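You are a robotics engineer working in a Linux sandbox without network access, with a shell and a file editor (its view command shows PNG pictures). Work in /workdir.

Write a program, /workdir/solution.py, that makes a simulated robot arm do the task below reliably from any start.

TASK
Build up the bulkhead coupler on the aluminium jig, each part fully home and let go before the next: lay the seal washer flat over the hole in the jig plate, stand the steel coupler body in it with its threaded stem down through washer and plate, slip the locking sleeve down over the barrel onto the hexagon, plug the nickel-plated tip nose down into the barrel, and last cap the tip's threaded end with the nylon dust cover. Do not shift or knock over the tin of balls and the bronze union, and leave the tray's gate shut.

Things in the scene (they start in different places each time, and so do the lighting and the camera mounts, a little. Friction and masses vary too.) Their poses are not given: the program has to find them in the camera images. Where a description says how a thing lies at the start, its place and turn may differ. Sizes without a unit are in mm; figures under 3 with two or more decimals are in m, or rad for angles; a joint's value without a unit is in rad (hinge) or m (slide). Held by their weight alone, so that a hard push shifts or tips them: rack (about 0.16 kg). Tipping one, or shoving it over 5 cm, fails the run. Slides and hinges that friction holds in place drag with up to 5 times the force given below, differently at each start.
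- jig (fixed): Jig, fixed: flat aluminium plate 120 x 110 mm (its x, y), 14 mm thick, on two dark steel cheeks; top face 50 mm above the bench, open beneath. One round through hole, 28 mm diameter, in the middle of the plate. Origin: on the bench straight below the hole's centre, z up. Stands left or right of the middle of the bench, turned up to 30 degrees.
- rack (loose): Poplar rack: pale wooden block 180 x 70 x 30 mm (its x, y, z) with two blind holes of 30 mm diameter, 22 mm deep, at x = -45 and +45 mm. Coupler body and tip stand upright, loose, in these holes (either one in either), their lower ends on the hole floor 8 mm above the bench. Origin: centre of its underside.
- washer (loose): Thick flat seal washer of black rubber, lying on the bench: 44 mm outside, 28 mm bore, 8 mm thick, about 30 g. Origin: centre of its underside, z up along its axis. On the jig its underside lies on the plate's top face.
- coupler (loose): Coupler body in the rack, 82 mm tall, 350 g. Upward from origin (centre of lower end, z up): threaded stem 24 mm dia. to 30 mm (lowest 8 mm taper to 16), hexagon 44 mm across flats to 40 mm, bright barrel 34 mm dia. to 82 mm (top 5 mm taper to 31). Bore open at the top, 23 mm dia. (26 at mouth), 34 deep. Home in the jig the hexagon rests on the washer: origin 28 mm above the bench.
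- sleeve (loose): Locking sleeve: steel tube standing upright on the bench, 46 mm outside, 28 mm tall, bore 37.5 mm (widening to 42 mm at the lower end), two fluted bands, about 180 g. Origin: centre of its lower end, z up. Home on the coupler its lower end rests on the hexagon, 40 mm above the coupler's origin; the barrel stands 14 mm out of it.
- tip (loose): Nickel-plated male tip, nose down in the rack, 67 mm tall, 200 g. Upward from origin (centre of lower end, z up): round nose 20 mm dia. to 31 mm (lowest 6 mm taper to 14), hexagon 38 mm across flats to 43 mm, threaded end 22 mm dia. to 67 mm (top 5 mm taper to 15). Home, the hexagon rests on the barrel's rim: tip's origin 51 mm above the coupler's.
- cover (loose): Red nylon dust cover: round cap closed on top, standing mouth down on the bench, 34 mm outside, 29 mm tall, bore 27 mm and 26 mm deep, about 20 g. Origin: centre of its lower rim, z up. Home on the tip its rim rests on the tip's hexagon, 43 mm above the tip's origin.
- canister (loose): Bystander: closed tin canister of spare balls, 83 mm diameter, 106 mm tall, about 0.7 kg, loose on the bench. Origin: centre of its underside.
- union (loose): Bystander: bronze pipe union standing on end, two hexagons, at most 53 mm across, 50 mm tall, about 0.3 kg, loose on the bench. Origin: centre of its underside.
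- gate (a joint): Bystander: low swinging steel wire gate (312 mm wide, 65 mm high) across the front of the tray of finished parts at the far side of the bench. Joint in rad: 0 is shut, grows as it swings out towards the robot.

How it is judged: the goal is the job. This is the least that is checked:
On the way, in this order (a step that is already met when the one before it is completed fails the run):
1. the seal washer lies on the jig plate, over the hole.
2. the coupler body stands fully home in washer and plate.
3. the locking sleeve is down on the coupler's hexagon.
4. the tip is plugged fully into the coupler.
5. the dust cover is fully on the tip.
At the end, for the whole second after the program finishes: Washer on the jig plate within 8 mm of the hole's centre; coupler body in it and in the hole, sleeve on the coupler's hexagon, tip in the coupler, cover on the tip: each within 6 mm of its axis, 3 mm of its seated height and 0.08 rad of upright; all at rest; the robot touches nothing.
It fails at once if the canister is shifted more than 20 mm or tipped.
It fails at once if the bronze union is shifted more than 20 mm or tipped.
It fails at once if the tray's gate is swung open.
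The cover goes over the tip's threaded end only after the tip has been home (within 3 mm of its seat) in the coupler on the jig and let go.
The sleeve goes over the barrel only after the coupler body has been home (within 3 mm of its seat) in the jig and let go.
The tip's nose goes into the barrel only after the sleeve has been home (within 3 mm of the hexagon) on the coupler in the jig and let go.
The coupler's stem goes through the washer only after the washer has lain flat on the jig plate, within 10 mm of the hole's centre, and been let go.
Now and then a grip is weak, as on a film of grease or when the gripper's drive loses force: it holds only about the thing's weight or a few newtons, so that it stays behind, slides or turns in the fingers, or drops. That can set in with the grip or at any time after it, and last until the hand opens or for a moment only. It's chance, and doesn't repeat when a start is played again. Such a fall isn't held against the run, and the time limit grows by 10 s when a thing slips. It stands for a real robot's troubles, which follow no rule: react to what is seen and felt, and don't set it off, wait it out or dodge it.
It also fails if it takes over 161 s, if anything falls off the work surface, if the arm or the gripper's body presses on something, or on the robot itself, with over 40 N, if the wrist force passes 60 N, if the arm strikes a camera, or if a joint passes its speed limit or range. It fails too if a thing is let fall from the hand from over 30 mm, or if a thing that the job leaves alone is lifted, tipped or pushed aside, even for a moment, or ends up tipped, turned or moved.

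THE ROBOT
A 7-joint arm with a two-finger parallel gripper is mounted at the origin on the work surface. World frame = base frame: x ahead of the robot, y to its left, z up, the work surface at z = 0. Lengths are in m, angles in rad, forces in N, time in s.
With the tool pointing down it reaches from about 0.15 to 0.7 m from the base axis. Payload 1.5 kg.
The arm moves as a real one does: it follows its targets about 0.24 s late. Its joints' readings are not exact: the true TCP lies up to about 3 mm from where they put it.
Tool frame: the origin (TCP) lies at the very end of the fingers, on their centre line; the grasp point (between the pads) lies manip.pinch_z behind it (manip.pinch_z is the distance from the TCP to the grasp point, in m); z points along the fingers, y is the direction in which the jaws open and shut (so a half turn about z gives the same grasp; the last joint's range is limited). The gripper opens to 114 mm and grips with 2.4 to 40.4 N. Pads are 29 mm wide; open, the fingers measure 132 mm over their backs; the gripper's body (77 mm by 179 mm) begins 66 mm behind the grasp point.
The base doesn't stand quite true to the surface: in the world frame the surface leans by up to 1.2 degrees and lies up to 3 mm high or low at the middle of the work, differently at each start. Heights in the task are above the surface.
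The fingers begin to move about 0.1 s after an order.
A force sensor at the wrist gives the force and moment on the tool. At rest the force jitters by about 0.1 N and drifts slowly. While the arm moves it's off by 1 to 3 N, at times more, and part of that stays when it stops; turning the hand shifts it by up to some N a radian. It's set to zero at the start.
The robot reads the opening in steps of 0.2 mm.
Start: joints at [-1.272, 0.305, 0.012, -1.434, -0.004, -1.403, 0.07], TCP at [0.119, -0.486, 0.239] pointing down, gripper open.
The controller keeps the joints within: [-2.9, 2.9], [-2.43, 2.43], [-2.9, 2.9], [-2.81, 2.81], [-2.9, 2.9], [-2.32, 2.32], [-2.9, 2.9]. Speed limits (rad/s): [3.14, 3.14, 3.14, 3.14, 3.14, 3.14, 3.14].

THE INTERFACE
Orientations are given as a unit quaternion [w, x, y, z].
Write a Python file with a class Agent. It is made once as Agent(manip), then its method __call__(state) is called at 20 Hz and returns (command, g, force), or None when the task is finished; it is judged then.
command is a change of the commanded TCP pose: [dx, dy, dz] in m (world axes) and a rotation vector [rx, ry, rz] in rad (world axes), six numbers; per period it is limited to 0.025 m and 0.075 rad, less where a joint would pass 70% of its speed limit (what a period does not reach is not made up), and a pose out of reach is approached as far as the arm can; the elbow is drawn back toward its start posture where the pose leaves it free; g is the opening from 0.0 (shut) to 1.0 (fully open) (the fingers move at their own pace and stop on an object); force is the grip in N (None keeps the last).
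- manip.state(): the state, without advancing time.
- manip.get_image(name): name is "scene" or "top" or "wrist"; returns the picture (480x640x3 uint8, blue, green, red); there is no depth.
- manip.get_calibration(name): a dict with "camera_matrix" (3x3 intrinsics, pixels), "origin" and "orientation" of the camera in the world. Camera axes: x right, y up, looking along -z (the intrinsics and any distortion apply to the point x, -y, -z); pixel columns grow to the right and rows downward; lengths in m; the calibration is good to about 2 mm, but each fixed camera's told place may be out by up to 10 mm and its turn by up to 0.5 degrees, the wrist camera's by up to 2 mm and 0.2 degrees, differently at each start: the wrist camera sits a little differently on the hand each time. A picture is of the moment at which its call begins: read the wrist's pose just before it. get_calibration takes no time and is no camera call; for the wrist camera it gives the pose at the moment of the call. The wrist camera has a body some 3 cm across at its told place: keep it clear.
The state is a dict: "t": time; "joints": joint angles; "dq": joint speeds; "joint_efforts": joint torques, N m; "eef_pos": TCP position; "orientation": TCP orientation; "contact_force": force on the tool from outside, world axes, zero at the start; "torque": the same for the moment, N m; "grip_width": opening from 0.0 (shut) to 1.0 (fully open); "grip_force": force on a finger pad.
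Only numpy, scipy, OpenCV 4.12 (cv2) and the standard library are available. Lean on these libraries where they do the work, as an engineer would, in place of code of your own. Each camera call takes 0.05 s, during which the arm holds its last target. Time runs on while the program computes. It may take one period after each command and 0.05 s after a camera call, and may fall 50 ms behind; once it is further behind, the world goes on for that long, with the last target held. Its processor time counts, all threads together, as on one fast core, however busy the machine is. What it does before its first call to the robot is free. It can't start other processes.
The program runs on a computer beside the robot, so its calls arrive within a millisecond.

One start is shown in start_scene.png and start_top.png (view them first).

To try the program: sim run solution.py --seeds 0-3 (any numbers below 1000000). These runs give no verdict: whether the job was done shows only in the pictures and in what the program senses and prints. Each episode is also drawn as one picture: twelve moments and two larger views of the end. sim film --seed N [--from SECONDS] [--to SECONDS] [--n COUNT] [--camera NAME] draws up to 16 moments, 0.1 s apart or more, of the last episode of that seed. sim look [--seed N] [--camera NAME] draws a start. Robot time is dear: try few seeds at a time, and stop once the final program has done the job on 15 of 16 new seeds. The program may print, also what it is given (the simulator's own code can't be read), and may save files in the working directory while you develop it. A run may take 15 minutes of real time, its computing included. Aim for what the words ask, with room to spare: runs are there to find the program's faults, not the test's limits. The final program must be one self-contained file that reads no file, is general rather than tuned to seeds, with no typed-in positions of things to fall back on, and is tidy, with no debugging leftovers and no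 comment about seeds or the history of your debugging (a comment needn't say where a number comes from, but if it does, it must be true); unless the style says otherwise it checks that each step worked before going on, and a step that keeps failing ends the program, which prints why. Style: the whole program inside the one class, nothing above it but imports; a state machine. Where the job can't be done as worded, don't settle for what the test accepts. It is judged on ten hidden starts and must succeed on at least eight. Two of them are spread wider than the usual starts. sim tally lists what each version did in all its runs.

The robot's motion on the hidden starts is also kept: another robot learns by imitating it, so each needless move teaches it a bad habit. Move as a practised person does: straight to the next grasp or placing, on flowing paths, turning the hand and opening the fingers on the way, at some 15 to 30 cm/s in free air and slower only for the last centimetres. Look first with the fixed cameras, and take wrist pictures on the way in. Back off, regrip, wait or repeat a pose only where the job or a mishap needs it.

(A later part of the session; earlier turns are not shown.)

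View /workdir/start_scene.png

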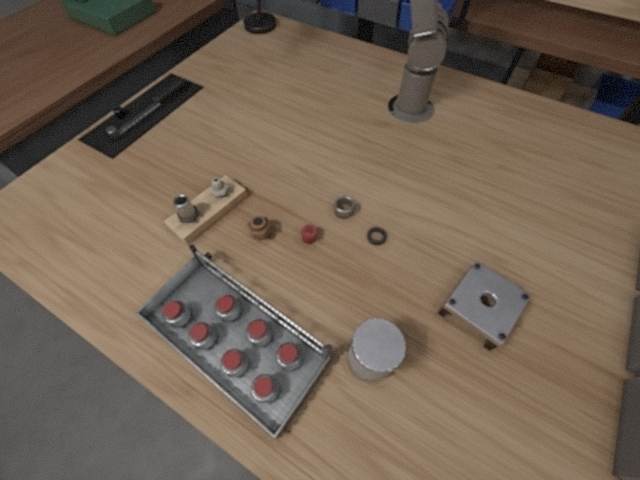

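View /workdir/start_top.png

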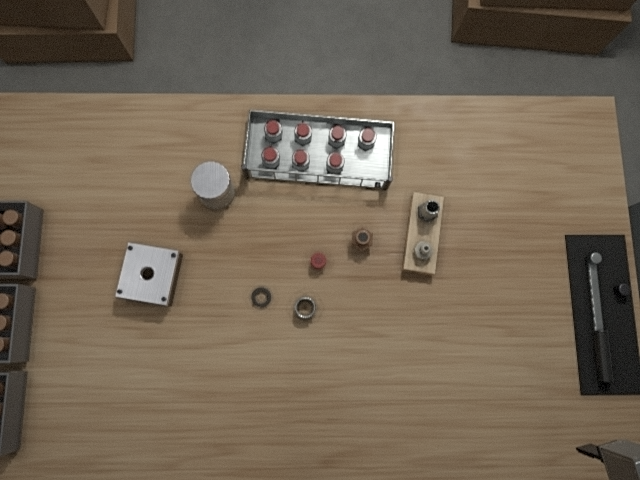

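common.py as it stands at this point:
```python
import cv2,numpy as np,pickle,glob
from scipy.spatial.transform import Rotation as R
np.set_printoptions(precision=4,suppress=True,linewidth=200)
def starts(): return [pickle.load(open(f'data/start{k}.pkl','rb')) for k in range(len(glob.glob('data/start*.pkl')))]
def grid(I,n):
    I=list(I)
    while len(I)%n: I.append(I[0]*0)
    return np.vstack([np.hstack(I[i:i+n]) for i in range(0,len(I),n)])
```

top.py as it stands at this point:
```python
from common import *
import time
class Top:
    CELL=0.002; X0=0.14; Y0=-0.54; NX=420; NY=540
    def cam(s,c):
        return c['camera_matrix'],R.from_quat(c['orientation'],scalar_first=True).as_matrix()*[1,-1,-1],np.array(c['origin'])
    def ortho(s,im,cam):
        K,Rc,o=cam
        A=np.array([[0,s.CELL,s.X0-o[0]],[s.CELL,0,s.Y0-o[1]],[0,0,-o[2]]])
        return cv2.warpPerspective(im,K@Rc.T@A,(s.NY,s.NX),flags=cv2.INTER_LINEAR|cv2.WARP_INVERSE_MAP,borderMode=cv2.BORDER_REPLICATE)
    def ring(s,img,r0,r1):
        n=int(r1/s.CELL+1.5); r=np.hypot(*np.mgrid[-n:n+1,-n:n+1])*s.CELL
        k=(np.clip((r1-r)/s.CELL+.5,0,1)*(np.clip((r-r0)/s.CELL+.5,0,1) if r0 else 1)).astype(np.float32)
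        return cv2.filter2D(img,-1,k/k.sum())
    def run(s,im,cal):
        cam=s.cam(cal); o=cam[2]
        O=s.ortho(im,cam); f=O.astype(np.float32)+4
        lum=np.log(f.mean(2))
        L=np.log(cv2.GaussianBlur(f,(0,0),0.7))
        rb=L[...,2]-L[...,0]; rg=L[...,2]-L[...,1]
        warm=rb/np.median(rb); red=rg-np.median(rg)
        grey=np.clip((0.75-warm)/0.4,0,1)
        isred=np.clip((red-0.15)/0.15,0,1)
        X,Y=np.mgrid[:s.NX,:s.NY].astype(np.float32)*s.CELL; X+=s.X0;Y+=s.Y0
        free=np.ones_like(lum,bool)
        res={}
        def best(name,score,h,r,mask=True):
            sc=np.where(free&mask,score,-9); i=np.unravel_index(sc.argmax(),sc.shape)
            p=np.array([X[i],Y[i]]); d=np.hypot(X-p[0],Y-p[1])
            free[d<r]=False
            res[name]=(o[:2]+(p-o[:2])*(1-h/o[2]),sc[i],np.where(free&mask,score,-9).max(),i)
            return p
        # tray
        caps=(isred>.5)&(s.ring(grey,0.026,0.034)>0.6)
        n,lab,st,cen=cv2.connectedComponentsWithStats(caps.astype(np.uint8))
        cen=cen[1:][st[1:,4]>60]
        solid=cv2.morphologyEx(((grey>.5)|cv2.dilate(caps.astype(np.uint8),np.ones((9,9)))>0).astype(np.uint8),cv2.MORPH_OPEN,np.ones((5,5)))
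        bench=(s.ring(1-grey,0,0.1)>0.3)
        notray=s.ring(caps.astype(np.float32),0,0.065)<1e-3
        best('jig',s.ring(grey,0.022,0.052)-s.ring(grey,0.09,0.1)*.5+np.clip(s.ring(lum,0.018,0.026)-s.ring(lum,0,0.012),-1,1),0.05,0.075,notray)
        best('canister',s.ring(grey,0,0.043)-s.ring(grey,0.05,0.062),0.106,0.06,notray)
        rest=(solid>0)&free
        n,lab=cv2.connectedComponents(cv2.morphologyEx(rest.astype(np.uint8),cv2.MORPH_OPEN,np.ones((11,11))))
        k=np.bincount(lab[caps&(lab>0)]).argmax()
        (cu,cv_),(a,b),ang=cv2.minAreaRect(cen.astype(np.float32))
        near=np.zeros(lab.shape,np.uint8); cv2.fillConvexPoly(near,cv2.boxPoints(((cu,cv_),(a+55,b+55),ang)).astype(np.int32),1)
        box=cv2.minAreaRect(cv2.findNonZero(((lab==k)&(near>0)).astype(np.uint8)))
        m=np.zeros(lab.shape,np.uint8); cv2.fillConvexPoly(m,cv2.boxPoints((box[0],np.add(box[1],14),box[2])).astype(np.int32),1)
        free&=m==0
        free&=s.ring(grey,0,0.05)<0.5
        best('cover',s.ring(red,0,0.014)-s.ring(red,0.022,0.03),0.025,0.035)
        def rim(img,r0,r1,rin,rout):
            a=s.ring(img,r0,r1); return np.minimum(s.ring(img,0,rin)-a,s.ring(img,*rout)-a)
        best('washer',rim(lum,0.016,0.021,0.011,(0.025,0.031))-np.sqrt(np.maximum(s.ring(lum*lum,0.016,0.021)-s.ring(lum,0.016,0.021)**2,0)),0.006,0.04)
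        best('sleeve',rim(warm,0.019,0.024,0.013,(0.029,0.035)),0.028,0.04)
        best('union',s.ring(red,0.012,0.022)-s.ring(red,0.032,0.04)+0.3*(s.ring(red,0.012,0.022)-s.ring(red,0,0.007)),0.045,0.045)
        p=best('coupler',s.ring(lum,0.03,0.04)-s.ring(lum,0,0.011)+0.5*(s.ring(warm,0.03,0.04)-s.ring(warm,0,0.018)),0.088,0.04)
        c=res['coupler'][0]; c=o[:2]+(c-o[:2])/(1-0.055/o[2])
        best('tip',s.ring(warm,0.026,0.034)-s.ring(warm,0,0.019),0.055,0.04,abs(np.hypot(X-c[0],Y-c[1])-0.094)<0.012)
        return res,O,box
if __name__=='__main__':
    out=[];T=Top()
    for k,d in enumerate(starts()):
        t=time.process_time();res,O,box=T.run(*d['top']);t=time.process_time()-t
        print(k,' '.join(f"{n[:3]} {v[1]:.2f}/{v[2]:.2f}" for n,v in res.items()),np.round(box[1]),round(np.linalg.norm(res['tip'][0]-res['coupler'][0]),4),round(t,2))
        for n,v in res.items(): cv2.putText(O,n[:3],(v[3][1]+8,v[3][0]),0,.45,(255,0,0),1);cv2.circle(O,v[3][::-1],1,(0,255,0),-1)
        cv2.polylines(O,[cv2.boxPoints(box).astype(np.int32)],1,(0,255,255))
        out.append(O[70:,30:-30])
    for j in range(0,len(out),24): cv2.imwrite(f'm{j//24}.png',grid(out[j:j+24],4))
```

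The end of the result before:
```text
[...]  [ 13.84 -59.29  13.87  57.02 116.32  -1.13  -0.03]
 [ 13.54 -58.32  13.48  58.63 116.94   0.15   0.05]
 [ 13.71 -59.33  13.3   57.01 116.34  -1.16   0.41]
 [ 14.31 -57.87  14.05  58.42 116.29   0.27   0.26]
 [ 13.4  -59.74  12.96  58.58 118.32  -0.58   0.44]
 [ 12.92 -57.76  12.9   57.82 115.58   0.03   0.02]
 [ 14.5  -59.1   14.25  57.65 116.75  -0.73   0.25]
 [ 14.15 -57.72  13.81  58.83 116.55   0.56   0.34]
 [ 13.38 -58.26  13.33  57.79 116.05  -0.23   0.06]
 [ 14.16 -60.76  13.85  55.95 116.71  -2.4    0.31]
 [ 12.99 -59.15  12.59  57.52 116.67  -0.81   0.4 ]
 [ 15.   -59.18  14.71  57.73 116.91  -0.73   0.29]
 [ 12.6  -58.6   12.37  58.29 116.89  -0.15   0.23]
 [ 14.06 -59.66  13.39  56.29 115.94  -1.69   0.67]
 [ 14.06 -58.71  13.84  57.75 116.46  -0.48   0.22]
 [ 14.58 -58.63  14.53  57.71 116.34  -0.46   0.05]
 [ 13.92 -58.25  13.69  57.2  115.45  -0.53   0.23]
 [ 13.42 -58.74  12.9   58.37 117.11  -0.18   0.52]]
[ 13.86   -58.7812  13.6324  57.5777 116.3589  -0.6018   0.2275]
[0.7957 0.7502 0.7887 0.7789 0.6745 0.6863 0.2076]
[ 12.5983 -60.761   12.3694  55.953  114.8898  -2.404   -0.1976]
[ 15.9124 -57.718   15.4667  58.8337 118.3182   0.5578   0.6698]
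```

```bash
cd /workdir; cat > solution.py <<'E'
from types import SimpleNamespace as Record

import cv2
import numpy as np
from scipy.spatial.transform import Rotation


class Agent:
    """Builds the bulkhead coupler on the jig.

    A state machine: each state is a generator that yields once per control period and
    returns the name of the next state. A hand pose is [x, y, z, yaw, pitch]; lengths are in m.
    """

    PERIOD = 0.05
    ORDER = ("washer", "coupler", "sleeve", "tip", "cover")
    # top: height of the top face; rims: radii of the circles seen on it; radius: widest point;
    # width: diameter where it is gripped; grip: height of the fingertips on the part;
    # rest, seat: height of its origin above the bench at the start and at home;
    # engage: travel from first touch to home; force: grip in N.
    SHAPES = {
        "washer": Record(top=0.008, rims=(0.0142, 0.0221), radius=0.022, width=0.044, grip=0.0025,
                         rest=0.0, seat=0.050, engage=0.0, force=20),
        "coupler": Record(top=0.082, rims=(0.0125, 0.0152), radius=0.026, width=0.034, grip=0.048,
                          rest=0.008, seat=0.028, engage=0.030, force=38),
        "sleeve": Record(top=0.028, rims=(0.01875, 0.0229), radius=0.023, width=0.046, grip=0.005,
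                         rest=0.0, seat=0.068, engage=0.042, force=35),
        "tip": Record(top=0.067, rims=(0.0049,), radius=0.022, width=0.022, grip=0.046,
                      rest=0.008, seat=0.079, engage=0.031, force=38),
        "cover": Record(top=0.029, rims=(0.0091, 0.0168), radius=0.017, width=0.034, grip=0.007,
                        rest=0.0, seat=0.122, engage=0.024, force=20),
        "jig": Record(top=0.049, rims=(0.0145,), rest=0.0),
    }
    STROKE = 0.114
    FINGER_GAP = 0.026      # total play between open fingers and part
    SPEED, ACCEL, TURN_RATE = 0.28, 0.6, 1.2
    MARGIN = 0.018          # air kept between the hand or its load and other things
    MAX_TRIES = 4
    CELL, MAP_CORNER, MAP_SIZE = 0.002, (0.14, -0.54), (420, 540)
    UP = np.array([0.0, 0.0, 1.0])

    def __init__(self, manip):
        cv2.setNumThreads(1)
        self.manip = manip
        self.state = None
        self.routine = None
        self.phase = "survey"
        self.step = 0
        self.tries = dict.fromkeys(self.ORDER, 0)
        self.opening, self.force = self.STROKE, 20.0
        self.target = self.sent = None
        self.history = []
        self.drift = np.zeros(3)
        self.touching = False
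        self.mount_error = np.zeros(3)
        self.last_picture = -1.0
        self.held = None

    def __call__(self, state):
        self.state = state
        while self.phase != "finished":
            if self.routine is None:
                self.routine = getattr(self, self.phase)()
            try:
                next(self.routine)
                return self.command(), self.opening / self.STROKE, self.force
            except StopIteration as end:
                self.phase, self.routine = end.value, None
        return None

    @property
    def name(self):
        return self.ORDER[self.step]

    @property
    def shape(self):
        return self.SHAPES[self.name]

    @property
    def tcp(self):
        return np.asarray(self.state["eef_pos"])

    @property
    def gap(self):
        return self.state["grip_width"] * self.STROKE

    # ------------------------------------------------------------------ states

    def survey(self):
        """Find everything from above while the arm settles on its first target."""
        yield
        self.map_bench()
        self.calibrate_mount()
        while self.state["t"] < 0.55:
            yield
        if self.missing:
            return self.give_up("cannot find the " + ", ".join(self.missing))
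        axis = self.rotation(self.state["orientation"])
        self.target = np.r_[self.tcp, np.arctan2(axis[1, 0], axis[0, 0]), 0.0]
        self.sent = (self.tcp.copy(), Rotation.from_matrix(axis))
        self.history = [(-np.inf, self.tcp.copy())]
        middle = np.mean([self.things[name].at for name in self.ORDER], axis=0) + self.things["jig"].at
        self.jig_yaw = np.arctan2(middle[1], middle[0])
        self.leave_height = self.tcp[2]
        self.placed = None
        return "reach"

    def reach(self):
        """Go to the next part, checking the last one on the way out and sighting this one on the way in."""
        name, shape, part = self.name, self.shape, self.things[self.name]
        self.tries[name] += 1
        if self.tries[name] > self.MAX_TRIES:
            return self.give_up(f"the {name} is not home after {self.MAX_TRIES} tries")
        opening = shape.width + self.FINGER_GAP
        yaw = self.grasp_yaw(name, opening)
        goal = lambda: np.r_[part.at + shape.grip * self.UP, yaw, 0.0]
        above = shape.top - shape.grip + 0.008
        path = self.plan(goal(), self.leave_height, above + 0.02, opening, end_speed=0.02)
        for left in self.follow(path, goal):
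            clear = self.tcp[2] > self.leave_height - 0.005 or not self.placed
            if self.placed:
                if self.picture_due(0.15):
                    self.sight(self.placed, 0.008)
                if clear:
                    checked, self.placed = self.placed, None
                    if not self.is_home(checked):
                        self.step -= 1
                        return "search"
            else:
                self.opening = opening
                if left < 0.2 and self.tcp[2] > part.at[2] + shape.top and self.picture_due(0.2):
                    self.sight(name, 0.008 if part.views else 0.028)
                if left < above and not part.views:
                    return "search"
            yield
        yield from self.settle(goal, 0.0012)
        return "grip"

    def grip(self):
        """Close the fingers and note where the part sits in them."""
        shape, part = self.shape, self.things[self.name]
        self.opening, self.force = 0.0, shape.force
        start, before = self.state["t"], np.inf
        while self.state["t"] < start + 0.3 or before - self.gap > 0.0005:
            before = self.gap
            yield
        if abs(self.gap - shape.width) > 0.004:
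            return "search"
        self.grip_gap = self.gap
        rotation = self.rotation(self.state["orientation"])
        self.held = rotation.T @ (part.at - self.tcp)
        self.held[1] = 0.0
        self.sight_held()
        self.leave_height = self.tcp[2] + (0.034 if shape.rest else 0.012)
        return "carry"

    def carry(self):
        """Lift the part and bring it over the stack."""
        shape, jig = self.shape, self.things["jig"]
        hover = shape.engage + 0.004
        goal = lambda: self.seat_pose() + np.r_[0, 0, hover, 0, 0]
        path = self.plan(goal(), self.leave_height, 0.02, self.gap, end_speed=0.03)
        for left in self.follow(path, goal):
            if self.gap < self.grip_gap - 0.005:
                return "search"
            if self.picture_due(0.2):
                view = self.wrist_view()
                self.sight_held(view)
                if self.step == 0 and left < 0.25:
                    self.sight("jig", 0.008 if jig.views else 0.028, view)
            yield
        if not jig.views:
            return self.give_up("the wrist camera cannot find the jig's hole")
        return "insert"

    def insert(self):
        """Lower the part until it is felt to stop, giving way sideways."""
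        seat = self.seat_pose()
        rest_force = np.array(self.state["contact_force"])
        clock = self.state["t"]
        self.touching = True
        while True:
            dt, clock = min(self.state["t"] - clock, 0.1) or self.PERIOD, self.state["t"]
            if self.gap < self.grip_gap - 0.005:
                break
            felt = self.state["contact_force"] - rest_force
            left = self.tcp[2] - seat[2]
            if left > self.shape.engage + 0.002:
                rest_force += 0.3 * felt
            if felt[2] > (3.0 if left < 0.003 else 12.0) or self.target[2] < seat[2] - 0.009:
                break
            ahead = self.target[2] - seat[2]
            speed = 0.03 if left > self.shape.engage - 0.007 else 0.055
            self.target[2] -= dt * np.clip(0.012 + 4 * ahead, 0.012, speed)
            side = np.linalg.norm(felt[:2])
            if side > 1.5:
                self.target[:2] += dt * 0.0012 * felt[:2] * (1 - 1.5 / side)
            yield
        self.target[2] = self.tcp[2]
        yield
        self.sight_held()
        origin = self.tcp + self.rotation(self.state["orientation"]) @ self.held
        self.short = origin[2] - self.things["jig"].at[2] - self.shape.seat
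        if self.short > 0.005:
            return self.give_up("jam")
        self.things[self.name] = self.belief(origin, 0.003, 0.0005)
        return "release"

    def release(self):
        self.opening = self.gap + self.FINGER_GAP
        while self.gap < self.opening - 0.6 * self.FINGER_GAP:
            yield
        self.held, self.touching = None, False
        self.leave_height = self.things[self.name].at[2] + self.shape.top + 0.012
        self.placed = self.name
        if self.step == len(self.ORDER) - 1:
            return "withdraw"
        self.step += 1
        return "reach"

    def withdraw(self):
        goal = np.r_[self.target[:2], self.leave_height + 0.03, self.target[3:]]
        for _ in self.follow(self.timed(np.linspace(self.target, goal, 30), 0.02), lambda: goal):
            if self.picture_due(0.15):
                self.sight(self.placed, 0.008)
            yield
        yield from self.settle(lambda: goal, 0.004)
        if not self.is_home(self.placed):
            return "search"
        print("all five parts are home")
        return "finished"

    def search(self):
        for _ in range(40):
            if self.picture_due(0.2):
                self.wrist_view()
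            yield
        return self.give_up("lost the " + self.name)

    def give_up(self, reason):
        print("stopped:", reason)
        return "finished"

    # ------------------------------------------------------------------ the stack

    def seat_pose(self):
        """Hand pose that puts the held part home."""
        base = self.things[("jig", "jig", "coupler", "coupler", "tip")[self.step]].at
        origin = np.r_[base[:2], self.things["jig"].at[2] + self.shape.seat]
        pose = np.r_[origin, self.jig_yaw, 0.0]
        pose[:3] -= self.orientation(pose).apply(self.held)
        return pose

    def is_home(self, name):
        part = self.things[name]
        error = part.at - self.things["jig"].at - self.SHAPES[name].seat * self.UP
        return part.views > 0 and np.linalg.norm(error[:2]) < 0.005 and abs(error[2]) < 0.005

    # ------------------------------------------------------------------ motion

    @staticmethod
    def rotation(quaternion):
        return Rotation.from_quat(quaternion, scalar_first=True).as_matrix()

    @staticmethod
    def orientation(pose):
        return Rotation.from_euler("xyz", [np.pi, pose[4], pose[3]])

    def command(self):
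        """Step from the last pose sent to the target, making up for any lasting tracking error."""
        if self.target is None:
            return np.zeros(6)
        now = self.manip.state()["t"]
        times, points = map(np.array, zip(*self.history))
        age = np.clip((self.state["t"] - times[1:] - 0.11) / 0.0765, 0, 50)
        expected = points[0] + (1 - (1 + age) * np.exp(-age)) @ np.diff(points, axis=0)
        if not self.touching:
            pace = np.linalg.norm(points[-1] - points[max(-12, -len(points))])
            self.drift += 0.08 / (1 + (pace / 0.025) ** 2) * (self.tcp - expected - self.drift)
        move = self.target[:3] - self.drift - self.sent[0]
        move *= min(1.0, 0.024 / (np.linalg.norm(move) + 1e-9))
        turn = (self.orientation(self.target) * self.sent[1].inv()).as_rotvec()
        turn *= min(1.0, 0.072 / (np.linalg.norm(turn) + 1e-9))
        self.sent = (self.sent[0] + move, Rotation.from_rotvec(turn) * self.sent[1])
        self.history = self.history[-30:] + [(now, self.sent[0])]
        return np.r_[move, turn]

    def obstacles(self, without):
        """Upright cylinders [x, y, radius, top] round everything on the bench but one part."""
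        rows = list(self.fixtures)
        rows.append([*self.things["jig"].at[:2], 0.08, 0.056])
        for name in self.ORDER:
            if name != without:
                shape, at = self.SHAPES[name], self.things[name].at
                rows.append([*at[:2], shape.radius, at[2] + shape.top])
        return np.array(rows)

    def clearances(self, poses, opening, obstacles):
        """Sideways and vertical gaps, [box, pose, obstacle], of fingers, body and camera."""
        below = self.held[2] if self.held is not None else 0.0
        boxes = np.array([[0, 0, 0.016 if self.held is None else 0.026, opening / 2 + 0.011, -max(below, 0)],
                          [0, 0, 0.039, 0.090, 0.070],
                          [0.072, 0.025, 0.02, 0.02, 0.145]])[:, :, None, None]
        dx, dy = (obstacles[None, :, i] - poses[:, None, i] for i in (0, 1))
        cos, sin = np.cos(poses[:, 3:4]), np.sin(poses[:, 3:4])
        along = abs(cos * dx + sin * dy - boxes[:, 0]) - boxes[:, 2]
        across = abs(cos * dy - sin * dx - boxes[:, 1]) - boxes[:, 3]
        side = np.hypot(np.maximum(along, 0), np.maximum(across, 0)) - obstacles[:, 2]
        return side, poses[:, 2:3] + boxes[:, 4] - obstacles[:, 3]

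    def grasp_yaw(self, name, opening):
        """The yaw that keeps the hand clear of the part's neighbours with the least turning."""
        at = self.things[name].at
        yaws = np.arctan2(at[1], at[0]) + np.linspace(-1.75, 1.75, 71)
        poses = np.c_[np.tile(at + self.SHAPES[name].grip * self.UP, (len(yaws), 1)), yaws]
        side, over = self.clearances(poses, opening, self.obstacles(name))
        room = np.maximum(side, 2 * over).min(axis=(0, 2))
        return yaws[np.argmin(abs(yaws - self.jig_yaw) + 150 * np.maximum(0.022 - room, 0))]

    def plan(self, goal, leave_height, drop, opening, end_speed):
        """Straight up to leave_height, in an arch over what is in the way, and straight down by drop."""
        start = self.target.copy()
        first, last = start.copy(), goal.copy()
        first[2] = max(start[2], leave_height)
        last[2] += drop
        span = np.linalg.norm(last[:2] - first[:2])
        u = np.linspace(0, 1, 70)[:, None]
        ease = u ** 3 * (10 - 15 * u + 6 * u * u)
        bows = np.c_[4 * u * (1 - u) ** 3, 4 * u ** 3 * (1 - u)]
        bow = min(0.035, 0.2 * span)
        rise = last[2] - first[2]
        lift = np.array([max(bow, 0.55 * rise) * (first[2] > start[2] or rise > 0), max(bow, -0.55 * rise)])
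        base = first + ease * (last - first)
        obstacles = self.obstacles(self.name)
        side, over = self.clearances(base, opening, obstacles)
        need = np.where(side < self.MARGIN, np.minimum(self.MARGIN - over, 8 * (self.MARGIN - side)), 0).max(axis=(0, 2))
        half = len(u) // 2
        first_need, last_need = need[:8].max(), need[-8:].max()
        base[:, 2] += first_need * (1 - ease[:, 0]) + last_need * ease[:, 0]
        need = need - first_need * (1 - ease[:, 0]) - last_need * ease[:, 0]
        hump = np.sin(np.pi * u[:, 0])
        arch = bows @ lift
        arch += hump * max(0.0, ((need - arch)[8:-8] / hump[8:-8]).max())
        base[:, 2] += arch
        return self.timed(np.vstack([np.linspace(start, base[0], 12)[:-1], base,
                                     np.linspace(base[-1], goal, 30)[1:]]), end_speed)

    def timed(self, poses, end_speed):
        """Give a path its timing: limited in speed, turning rate and acceleration, slow at the end."""
        steps = np.diff(poses, axis=0)
        lengths = np.maximum(np.linalg.norm(steps[:, :3], axis=1),
                             np.abs(steps[:, 3:]).max(axis=1) * self.SPEED / self.TURN_RATE)
        run = np.r_[0, np.cumsum(lengths + 1e-9)]
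        even = np.linspace(0, run[-1], int(run[-1] / 0.003) + 4)
        poses = np.column_stack([np.interp(even, run, column) for column in poses.T])
        ds, left = even[1], even[-1] - even
        bend = np.linalg.norm(np.gradient(np.gradient(poses[:, :3], ds, axis=0), ds, axis=0), axis=1)
        speed = np.minimum(self.SPEED, np.sqrt(1.5 * self.ACCEL / (bend + 1e-6)))
        speed = np.minimum(speed, end_speed + 2.6 * left)
        speed[0] = 0.02
        for i in range(1, len(speed)):
            speed[i] = min(speed[i], np.sqrt(speed[i - 1] ** 2 + 2 * self.ACCEL * ds))
        for i in range(len(speed) - 2, -1, -1):
            speed[i] = min(speed[i], np.sqrt(speed[i + 1] ** 2 + 2 * self.ACCEL * ds))
        times = np.r_[0, np.cumsum(2 * ds / (speed[1:] + speed[:-1]))]
        return Record(poses=poses, times=times, left=left)

    def follow(self, path, goal):
        """Run along a path whose end follows goal(); yields the distance left."""
        clock, last, shift = 0.0, self.state["t"] - self.PERIOD, np.zeros(5)
        while clock < path.times[-1]:
            dt, last = min(self.state["t"] - last, 0.1), self.state["t"]
            clock += dt
            left = np.interp(clock, path.times, path.left)
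            if left < 0.2:
                shift += min(1.0, 6 * dt) * (goal() - path.poses[-1] - shift)
            self.target = np.array([np.interp(clock, path.times, column) for column in path.poses.T]) + shift
            yield left

    def settle(self, goal, tolerance):
        """Wait for the arm to catch up with the goal."""
        deadline = self.state["t"] + 1.0
        self.target = goal()
        while np.linalg.norm(self.tcp - self.target[:3]) > tolerance + 0.002 and self.state["t"] < deadline:
            yield

    # ------------------------------------------------------------------ cameras

    def camera(self, name):
        """Intrinsics, axes (x right, y down, z ahead) and position of a camera."""
        told = self.manip.get_calibration(name)
        return (np.asarray(told["camera_matrix"]), self.rotation(told["orientation"]) * [1, -1, -1],
                np.asarray(told["origin"]))

    @staticmethod
    def project(camera, points):
        matrix, axes, origin = camera
        rays = (points - origin) @ axes @ matrix.T
        return (rays[..., :2] / rays[..., 2:]).astype(np.float32)

    def sample(self, image, camera, points):
        return cv2.remap(image, self.project(camera, points), None, cv2.INTER_LINEAR,
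                         borderMode=cv2.BORDER_REPLICATE)

    def picture_due(self, interval):
        return self.state["t"] - self.last_picture > interval - 0.01

    def wrist_view(self):
        """A smoothed wrist picture with the camera's pose in the world and in the tool frame."""
        state = self.manip.state()
        matrix, axes, origin = self.camera("wrist")
        image = self.manip.get_image("wrist")
        self.last_picture = state["t"]
        tool = self.rotation(state["orientation"])
        origin = origin + tool @ self.mount_error
        return Record(image=cv2.GaussianBlur(np.sqrt(image.astype(np.float32)), (0, 0), 0.7),
                      world=(matrix, axes, origin),
                      tool=(matrix, tool.T @ axes, tool.T @ (origin - state["eef_pos"])))

    def calibrate_mount(self):
        """Correct the wrist camera's told place by where it sees the open fingertips."""
        half_gap, front = 0.0582, 0.01375    # the fingertips' outline, averaged over many starts
        view = self.wrist_view()
        grey = view.image.mean(axis=2)
        offsets = np.linspace(-0.005, 0.005, 101)

        def edge(start, direction, along):
            points = start + np.linspace(-1, 1, 7)[:, None, None] * along + offsets[:, None] * direction
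            fall = np.maximum(-np.gradient(self.sample(grey, view.tool, points).mean(axis=0)), 0)
            weights = fall ** 3 * (abs(offsets - offsets[fall.argmax()]) < 0.00055) + 1e-12
            return start + direction * np.average(offsets, weights=weights)

        x, y = np.eye(3)[:2]
        corners = []
        for side in (-1, 1):
            pad = edge(side * half_gap * y, side * y, 0.008 * x)
            corners.append(edge(pad + front * x + side * 0.0055 * y, -x, 0.0015 * y) - side * 0.0055 * y)
        origin = view.tool[2]
        scale = 2 * half_gap / (corners[1][1] - corners[0][1])
        error = front * x - scale * (np.mean(corners, axis=0) - origin) - origin
        if np.abs(error).max() < 0.004:
            self.mount_error = error

    def fit_rims(self, image, camera, centre, radii, search):
        """Find concentric circles near centre, in its plane of constant z.

        Returns their centre in that plane and their apparent scale, or None.
        """
        cell = 0.0006
        inner = int(max(radii) / cell) + 3
        outer = inner + int(search / cell)
        gx, gy = np.mgrid[-outer:outer + 1, -outer:outer + 1] * cell
        flat = self.sample(image, camera, centre + np.dstack([gx, gy, 0 * gx]))
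        dx, dy = cv2.Sobel(flat, -1, 0, 1), cv2.Sobel(flat, -1, 1, 0)
        energy = (dx * dx + dy * dy).sum(axis=2) + 9.0
        kx, ky = np.mgrid[-inner:inner + 1, -inner:inner + 1] * cell
        ring = sum(np.exp(-((np.hypot(kx, ky) - r) / cell) ** 2) / r for r in radii)
        twice = 2 * np.arctan2(ky, kx)
        score = sum(cv2.matchTemplate(field.sum(axis=2) / energy, np.float32(ring * wave / ring.sum()), cv2.TM_CCORR)
                    for field, wave in ((dx * dx - dy * dy, np.cos(twice)), (2 * dx * dy, np.sin(twice))))
        peak = np.array(np.unravel_index(score.argmax(), score.shape))
        centre = centre + np.r_[(peak - outer + inner) * cell, 0]

        angles = np.arange(48) * np.pi / 24
        spokes = np.tile(np.c_[np.cos(angles), np.sin(angles), 0 * angles], (len(radii), 1))
        radius, scale = np.repeat(radii, 48), 1.0
        model = np.c_[spokes[:, :2], radius]
        for reach in (0.0016, 0.001):
            offsets = np.linspace(-reach, reach, 25)
            profile = self.sample(image, camera, centre + spokes[:, None] * (radius[:, None] * scale + offsets)[..., None])
            strength = np.linalg.norm(profile[:, 2:] - profile[:, :-2], axis=2) ** 4
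            best = strength.argmax(axis=1)
            strength = strength * (abs(np.arange(23) - best[:, None]) <= 4) + 1e-12
            edges, valid = strength @ offsets[1:-1] / strength.sum(axis=1), (best > 0) & (best < 22)
            change = np.zeros(3)
            for spread in (8e-4, 5e-4, 3e-4, 3e-4, 3e-4):
                weights = valid / (1 + ((edges - model @ change) / spread) ** 2) + 1e-6
                change = np.linalg.lstsq(model * weights[:, None], edges * weights, rcond=None)[0]
            centre[:2] += change[:2]
            scale += change[2]
        agreeing = np.mean(valid & (abs(edges - model @ change) < 3e-4))
        self.quality = (score.max(), agreeing, scale)
        if score.max() < 0.33 or agreeing < 0.33 or abs(scale - 1) > 0.12:
            return None
        return centre, scale

    @staticmethod
    def belief(at, across, height):
        """A position estimate in information form."""
        weight = np.diag(1 / np.array([across, across, height]) ** 2)
        return Record(at=np.array(at, float), weight=weight, moment=weight @ at, views=0)

    def measure(self, belief, shape, image, camera, up, search):
        """Sharpen a belief with the bearing and the apparent size of a part's top face."""
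        found = self.fit_rims(image, camera, belief.at + shape.top * up, shape.rims, search)
        if found is None:
            return False
        ray = (found[0] - camera[2]) / found[1]
        distance = np.linalg.norm(ray)
        along = np.outer(ray, ray) / distance ** 2
        weight = (np.eye(3) - along) / (0.002 * distance) ** 2 + along / (0.018 * distance) ** 2
        belief.weight = belief.weight + weight
        belief.moment = belief.moment + weight @ (camera[2] + ray - shape.top * up)
        belief.at = np.linalg.solve(belief.weight, belief.moment)
        belief.views += 1
        return True

    def sight(self, name, search, view=None):
        """Look for a standing part, if its top is in the open part of the wrist picture."""
        shape, part = self.SHAPES[name], self.things[name]
        u, v = self.project(view.world if view else self.camera("wrist"), part.at + shape.top * self.UP)
        if 90 < u < 550 and 60 < v < 375:
            view = view or self.wrist_view()
            self.measure(part, shape, view.image, view.world, self.UP, search)

    def sight_held(self, view=None):
        """Update where the part sits in the fingers."""
        view = view or self.wrist_view()
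        held = self.belief(self.held, 0.002, 0.006)
        if self.measure(held, self.shape, view.image, view.tool, -self.UP, 0.008):
            self.held_seen = held.at

    def ring(self, image, inner, outer):
        """Mean of a bench map over a ring round every cell."""
        size = int(outer / self.CELL + 1.5)
        r = np.hypot(*np.mgrid[-size:size + 1, -size:size + 1])
        kernel = np.clip(outer / self.CELL - r + 0.5, 0, 1)
        if inner:
            kernel *= np.clip(r - inner / self.CELL + 0.5, 0, 1)
        return cv2.filter2D(image, -1, np.float32(kernel / kernel.sum()))

    def map_bench(self):
        """Locate all things in the top picture, rectified onto the bench."""
        camera = self.camera("top")
        eye = camera[2]
        x, y = np.mgrid[:self.MAP_SIZE[0], :self.MAP_SIZE[1]] * self.CELL + np.reshape(self.MAP_CORNER, (2, 1, 1))
        flat = self.sample(self.manip.get_image("top"), camera, np.dstack([x, y, 0 * x])).astype(np.float32) + 4
        light = np.log(flat.mean(axis=2))
        blue, green, red = cv2.split(np.log(cv2.GaussianBlur(flat, (0, 0), 0.7)))
        warm = (red - blue) / np.median(red - blue)
        red = red - green - np.median(red - green)
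        grey = np.clip((0.75 - warm) / 0.4, 0, 1)
        free = np.ones(x.shape, bool)
        ring, found, self.missing = self.ring, {}, []

        def lifted(point, height):
            return eye[:2] + (point - eye[:2]) * (1 - height / eye[2])

        def take(name, score, least, height, radius):
            best = np.unravel_index(np.where(free, score, -np.inf).argmax(), x.shape)
            if score[best] < least:
                self.missing.append(name)
            free[np.hypot(x - x[best], y - y[best]) < radius] = False
            found[name] = lifted(np.array([x[best], y[best]]), height)
            self.scores[name] = (score[best], np.where(free, score, -np.inf).max(), best)

        self.scores = {}
        # The tray is a grey rectangle with red caps in it.
        caps = np.clip((red - 0.08) / 0.12, 0, 1)
        filled, caps = (cv2.blur(layer, (3, 3))[::3, ::3] for layer in (np.maximum(grey, caps), caps))
        kx, ky = np.mgrid[-36:37, -36:37] * 3 * self.CELL
        fits = []
        for turn in np.radians(np.arange(-45, 46, 3)):
            axes = Rotation.from_euler("z", turn).as_matrix()[:2, :2]
            outside = (abs(np.dstack([kx, ky]) @ axes) - [0.083, 0.171]).max(axis=2)
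            inside, border = np.float32(outside < 0), np.float32((outside > 0) & (outside < 0.02))
            score = cv2.filter2D(filled + 3 * caps, -1, inside / inside.sum() - 0.3 * border / border.sum())
            best = tuple(3 * np.array(np.unravel_index(score.argmax(), score.shape)))
            fits.append((score.max(), np.array([x[best], y[best]]), axes))
        _, tray, axes = max(fits, key=lambda fit: fit[0])
        free &= (abs((np.dstack([x, y]) - tray) @ axes) - [0.083, 0.171]).max(axis=2) > 0.015
        self.fixtures = [[*lifted(tray + axes @ [a, b], 0.03), 0.025, 0.085]
                         for a in (-0.06, -0.02, 0.02, 0.06) for b in np.linspace(-0.15, 0.15, 13)]

        hole = np.clip(ring(light, 0.018, 0.026) - ring(light, 0, 0.012), -1, 1)
        take("jig", ring(grey, 0.022, 0.052) * (1 + hole), 1.1, 0.05, 0.075)
        take("canister", ring(grey, 0, 0.043) - ring(grey, 0.05, 0.062), 0.3, 0.106, 0.06)
        free &= ring(grey, 0, 0.05) < 0.5
        take("cover", ring(red, 0, 0.014) - ring(np.maximum(red, 0), 0.022, 0.03), 0.12, 0.025, 0.035)
        band = ring(light, 0.016, 0.021)
        mottle = np.sqrt(np.maximum(ring(light * light, 0.016, 0.021) - band ** 2, 0))
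        take("washer", np.minimum(ring(light, 0, 0.011), ring(light, 0.025, 0.031)) - band - mottle, 0.12, 0.006, 0.04)
        take("sleeve", np.minimum(ring(warm, 0, 0.013), ring(warm, 0.029, 0.035)) - ring(warm, 0.019, 0.024),
             0.2, 0.028, 0.04)
        bronze = ring(np.maximum(red, 0), 0.012, 0.022)
        dark = ring(light, 0.03, 0.04) - ring(light, 0, 0.011)
        metal = ring(warm, 0.026, 0.034) - ring(warm, 0, 0.019)
        take("coupler", dark + metal - 10 * bronze, 0.4, 0.088, 0.04)
        in_hole = eye[:2] + (found["coupler"] - eye[:2]) / (1 - 0.055 / eye[2])
        take("tip", metal * (abs(np.hypot(x - in_hole[0], y - in_hole[1]) - 0.094) < 0.012), 0.15, 0.055, 0.04)
        take("union", np.minimum(bronze - ring(np.maximum(red, 0), 0.032, 0.04), 0.2 * dark)
             + 0.3 * np.minimum(bronze - ring(red, 0, 0.007), 0.1), 0.02, 0.045, 0.04)

        self.fixtures += [[*found["canister"], 0.044, 0.108], [*found["union"], 0.029, 0.052]]
        self.fixtures += [[*(found["coupler"] + share * (found["tip"] - found["coupler"])), 0.039, 0.032]
                          for share in np.linspace(-0.25, 1.25, 6)]
        self.things = {name: self.belief(np.r_[found[name], shape.rest], 0.02, 0.005)
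                       for name, shape in self.SHAPES.items()}
E
cat > ttop.py <<'E'
from common import *
import time,solution,sys
class M:
    def __init__(s,d): s.d=d
    def get_image(s,n): return s.d[n][0]
    def get_calibration(s,n): return s.d[n][1]
    def state(s): return s.d['state']
out=[]
for k,d in enumerate(starts()):
    a=solution.Agent(M(d));t=time.process_time();a.map_bench();t=time.process_time()-t;a.calibrate_mount()
    print(k,' '.join(f"{n[:3]} {v[0]:.2f}/{v[1]:.2f}" for n,v in a.scores.items()),a.missing,round(t,2),(a.mount_error*1e3).round(1))
    im=d['top'][0].copy();cam=a.camera('top')
    for f in a.obstacles(None): cv2.circle(im,a.project(cam,np.r_[f[:2],f[3]*.6]).astype(int),int(f[2]*480),(0,255,255),1)
    for n,v in a.things.items(): cv2.putText(im,n[:3],a.project(cam,v.at).astype(int)+[8,0],0,.45,(255,0,0),1)
    out.append(im[70:400,80:560])
for j in range(0,len(out),24): cv2.imwrite(f'm{j//24}.png',grid(out[j:j+24],4))
E
python3 ttop.py
```

View /workdir/m0.png

```text
0 jig 2.00/0.83 can 0.84/0.42 cov 0.36/0.05 was 0.57/0.03 sle 0.57/0.11 cou 2.12/0.76 tip 0.59/0.10 uni 0.09/0.03 [] 0.29 [ 0.9  0.1 -0.1]
1 jig 2.00/0.76 can 0.99/0.41 cov 0.37/0.06 was 0.52/0.00 sle 0.52/0.12 cou 2.42/0.78 tip 0.50/0.11 uni 0.11/0.03 [] 0.26 [-0.1  0.5 -0. ]
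2 jig 2.00/0.79 can 0.98/0.35 cov 0.34/0.07 was 0.66/0.03 sle 0.55/0.11 cou 2.17/0.72 tip 0.42/0.06 uni 0.09/0.03 [] 0.27 [ 1.4  0.1 -0.9]
3 jig 2.00/0.95 can 0.90/0.48 cov 0.40/0.06 was 0.53/0.08 sle 0.45/0.13 cou 2.12/0.63 tip 0.38/0.10 uni 0.11/0.03 [] 0.26 [ 0.6  2.  -0.5]
4 jig 2.00/0.83 can 0.83/0.48 cov 0.31/0.04 was 0.50/-0.00 sle 0.58/0.12 cou 1.84/0.64 tip 0.51/0.08 uni 0.07/0.03 [] 0.26 [-0.7  0.4 -2.2]
5 jig 2.00/0.83 can 0.88/0.48 cov 0.40/0.09 was 0.67/0.11 sle 0.49/0.12 cou 2.56/0.78 tip 0.47/0.14 uni 0.11/0.03 [] 0.26 [-1.5 -0.1 -1.3]
6 jig 2.00/1.00 can 0.96/0.41 cov 0.33/0.08 was 0.48/0.01 sle 0.64/0.16 cou 2.19/0.71 tip 0.47/0.06 uni 0.09/0.03 [] 0.26 [-0.1  1.  -0.1]
7 jig 2.00/0.83 can 0.82/0.45 cov 0.28/0.04 was 0.48/0.06 sle 0.45/0.09 cou 1.05/0.45 tip 0.44/0.14 uni 0.07/0.03 [] 0.25 [-0.1 -0.2  0.8]
8 jig 2.00/1.05 can 0.84/0.44 cov 0.33/0.06 was 0.55/0.01 sle 0.50/0.15 cou 2.20/0.65 tip 0.43/0.09 uni 0.09/0.03 [] 0.27 [ 0.3  0.2 -0.1]
9 jig 2.00/0.83 can 0.82/0.36 cov 0.35/0.07 was 0.60/0.04 sle 0.51/0.11 cou 2.20/0.69 tip 0.36/0.11 uni 0.09/0.04 [] 0.27 [-0.4 -0.3 -0.2]
10 jig 2.00/1.06 can 0.85/0.47 cov 0.30/0.05 was 0.48/0.01 sle 0.54/0.12 cou 1.91/0.44 tip 0.40/0.10 uni 0.10/0.03 [] 0.26 [-0.3  0.9  2.7]
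11 jig 2.00/0.84 can 0.80/0.48 cov 0.36/0.04 was 0.61/-0.00 sle 0.50/0.13 cou 1.80/0.57 tip 0.35/0.09 uni 0.08/0.03 [] 0.25 [ 1.3 -0.2 -1.1]
12 jig 2.00/0.86 can 0.85/0.44 cov 0.35/0.06 was 0.47/0.00 sle 0.63/0.14 cou 2.18/0.48 tip 0.45/0.08 uni 0.08/0.03 [] 0.25 [-0.9  0.7  0.5]
13 jig 2.00/0.82 can 0.89/0.26 cov 0.28/0.05 was 0.42/0.01 sle 0.46/0.09 cou 1.34/0.65 tip 0.36/0.10 uni 0.06/0.03 [] 0.24 [-0.3 -0.5  0.2]
14 jig 2.00/0.99 can 0.67/0.45 cov 0.39/0.07 was 0.51/0.02 sle 0.59/0.14 cou 2.12/0.53 tip 0.39/0.11 uni 0.08/0.04 [] 0.25 [ 0.5  0.2 -0.5]
15 jig 2.00/0.86 can 0.85/0.46 cov 0.26/0.05 was 0.30/0.01 sle 0.54/0.15 cou 1.09/0.63 tip 0.39/0.08 uni 0.08/0.03 [] 0.25 [-0.4  2.5  0.5]
16 jig 2.00/0.80 can 0.96/0.48 cov 0.36/0.05 was 0.46/0.02 sle 0.58/0.13 cou 2.26/0.69 tip 0.43/0.08 uni 0.09/0.03 [] 0.25 [0.8 0.  0.4]
17 jig 2.00/0.85 can 0.93/0.48 cov 0.30/0.05 was 0.48/0.07 sle 0.47/0.09 cou 1.18/0.52 tip 0.45/0.07 uni 0.09/0.03 [] 0.24 [-1.3  0.8  0.7]
18 jig 2.00/0.83 can 0.86/0.42 cov 0.39/0.05 was 0.60/0.08 sle 0.59/0.13 cou 2.03/0.67 tip 0.52/0.15 uni 0.10/0.03 [] 0.24 [1.  0.1 0.8]
19 jig 2.00/0.80 can 0.97/0.28 cov 0.29/0.03 was 0.39/0.00 sle 0.51/0.09 cou 1.13/0.59 tip 0.51/0.04 uni 0.05/0.03 [] 0.25 [ 0.3  1.6 -0.6]
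20 jig 1.88/1.00 can 0.88/0.43 cov 0.36/0.05 was 0.50/0.02 sle 0.58/0.12 cou 2.13/0.68 tip 0.48/0.07 uni 0.09/0.03 [] 0.24 [-0.3  0.4  0.1]
21 jig 2.00/0.76 can 0.99/0.33 cov 0.24/0.03 was 0.46/0.04 sle 0.55/0.13 cou 1.96/0.61 tip 0.37/0.12 uni 0.04/0.03 [] 0.23 [-0.8  0.3  0. ]
22 jig 2.00/0.93 can 0.98/0.46 cov 0.33/0.07 was 0.53/0.06 sle 0.52/0.15 cou 2.08/0.74 tip 0.43/0.11 uni 0.11/0.03 [] 0.23 [ 0.5  0.6 -1.4]
23 jig 2.00/0.89 can 0.98/0.45 cov 0.35/0.06 was 0.50/0.01 sle 0.63/0.12 cou 2.44/0.74 tip 0.38/0.11 uni 0.08/0.03 [] 0.24 [0.2 0.3 1. ]
```

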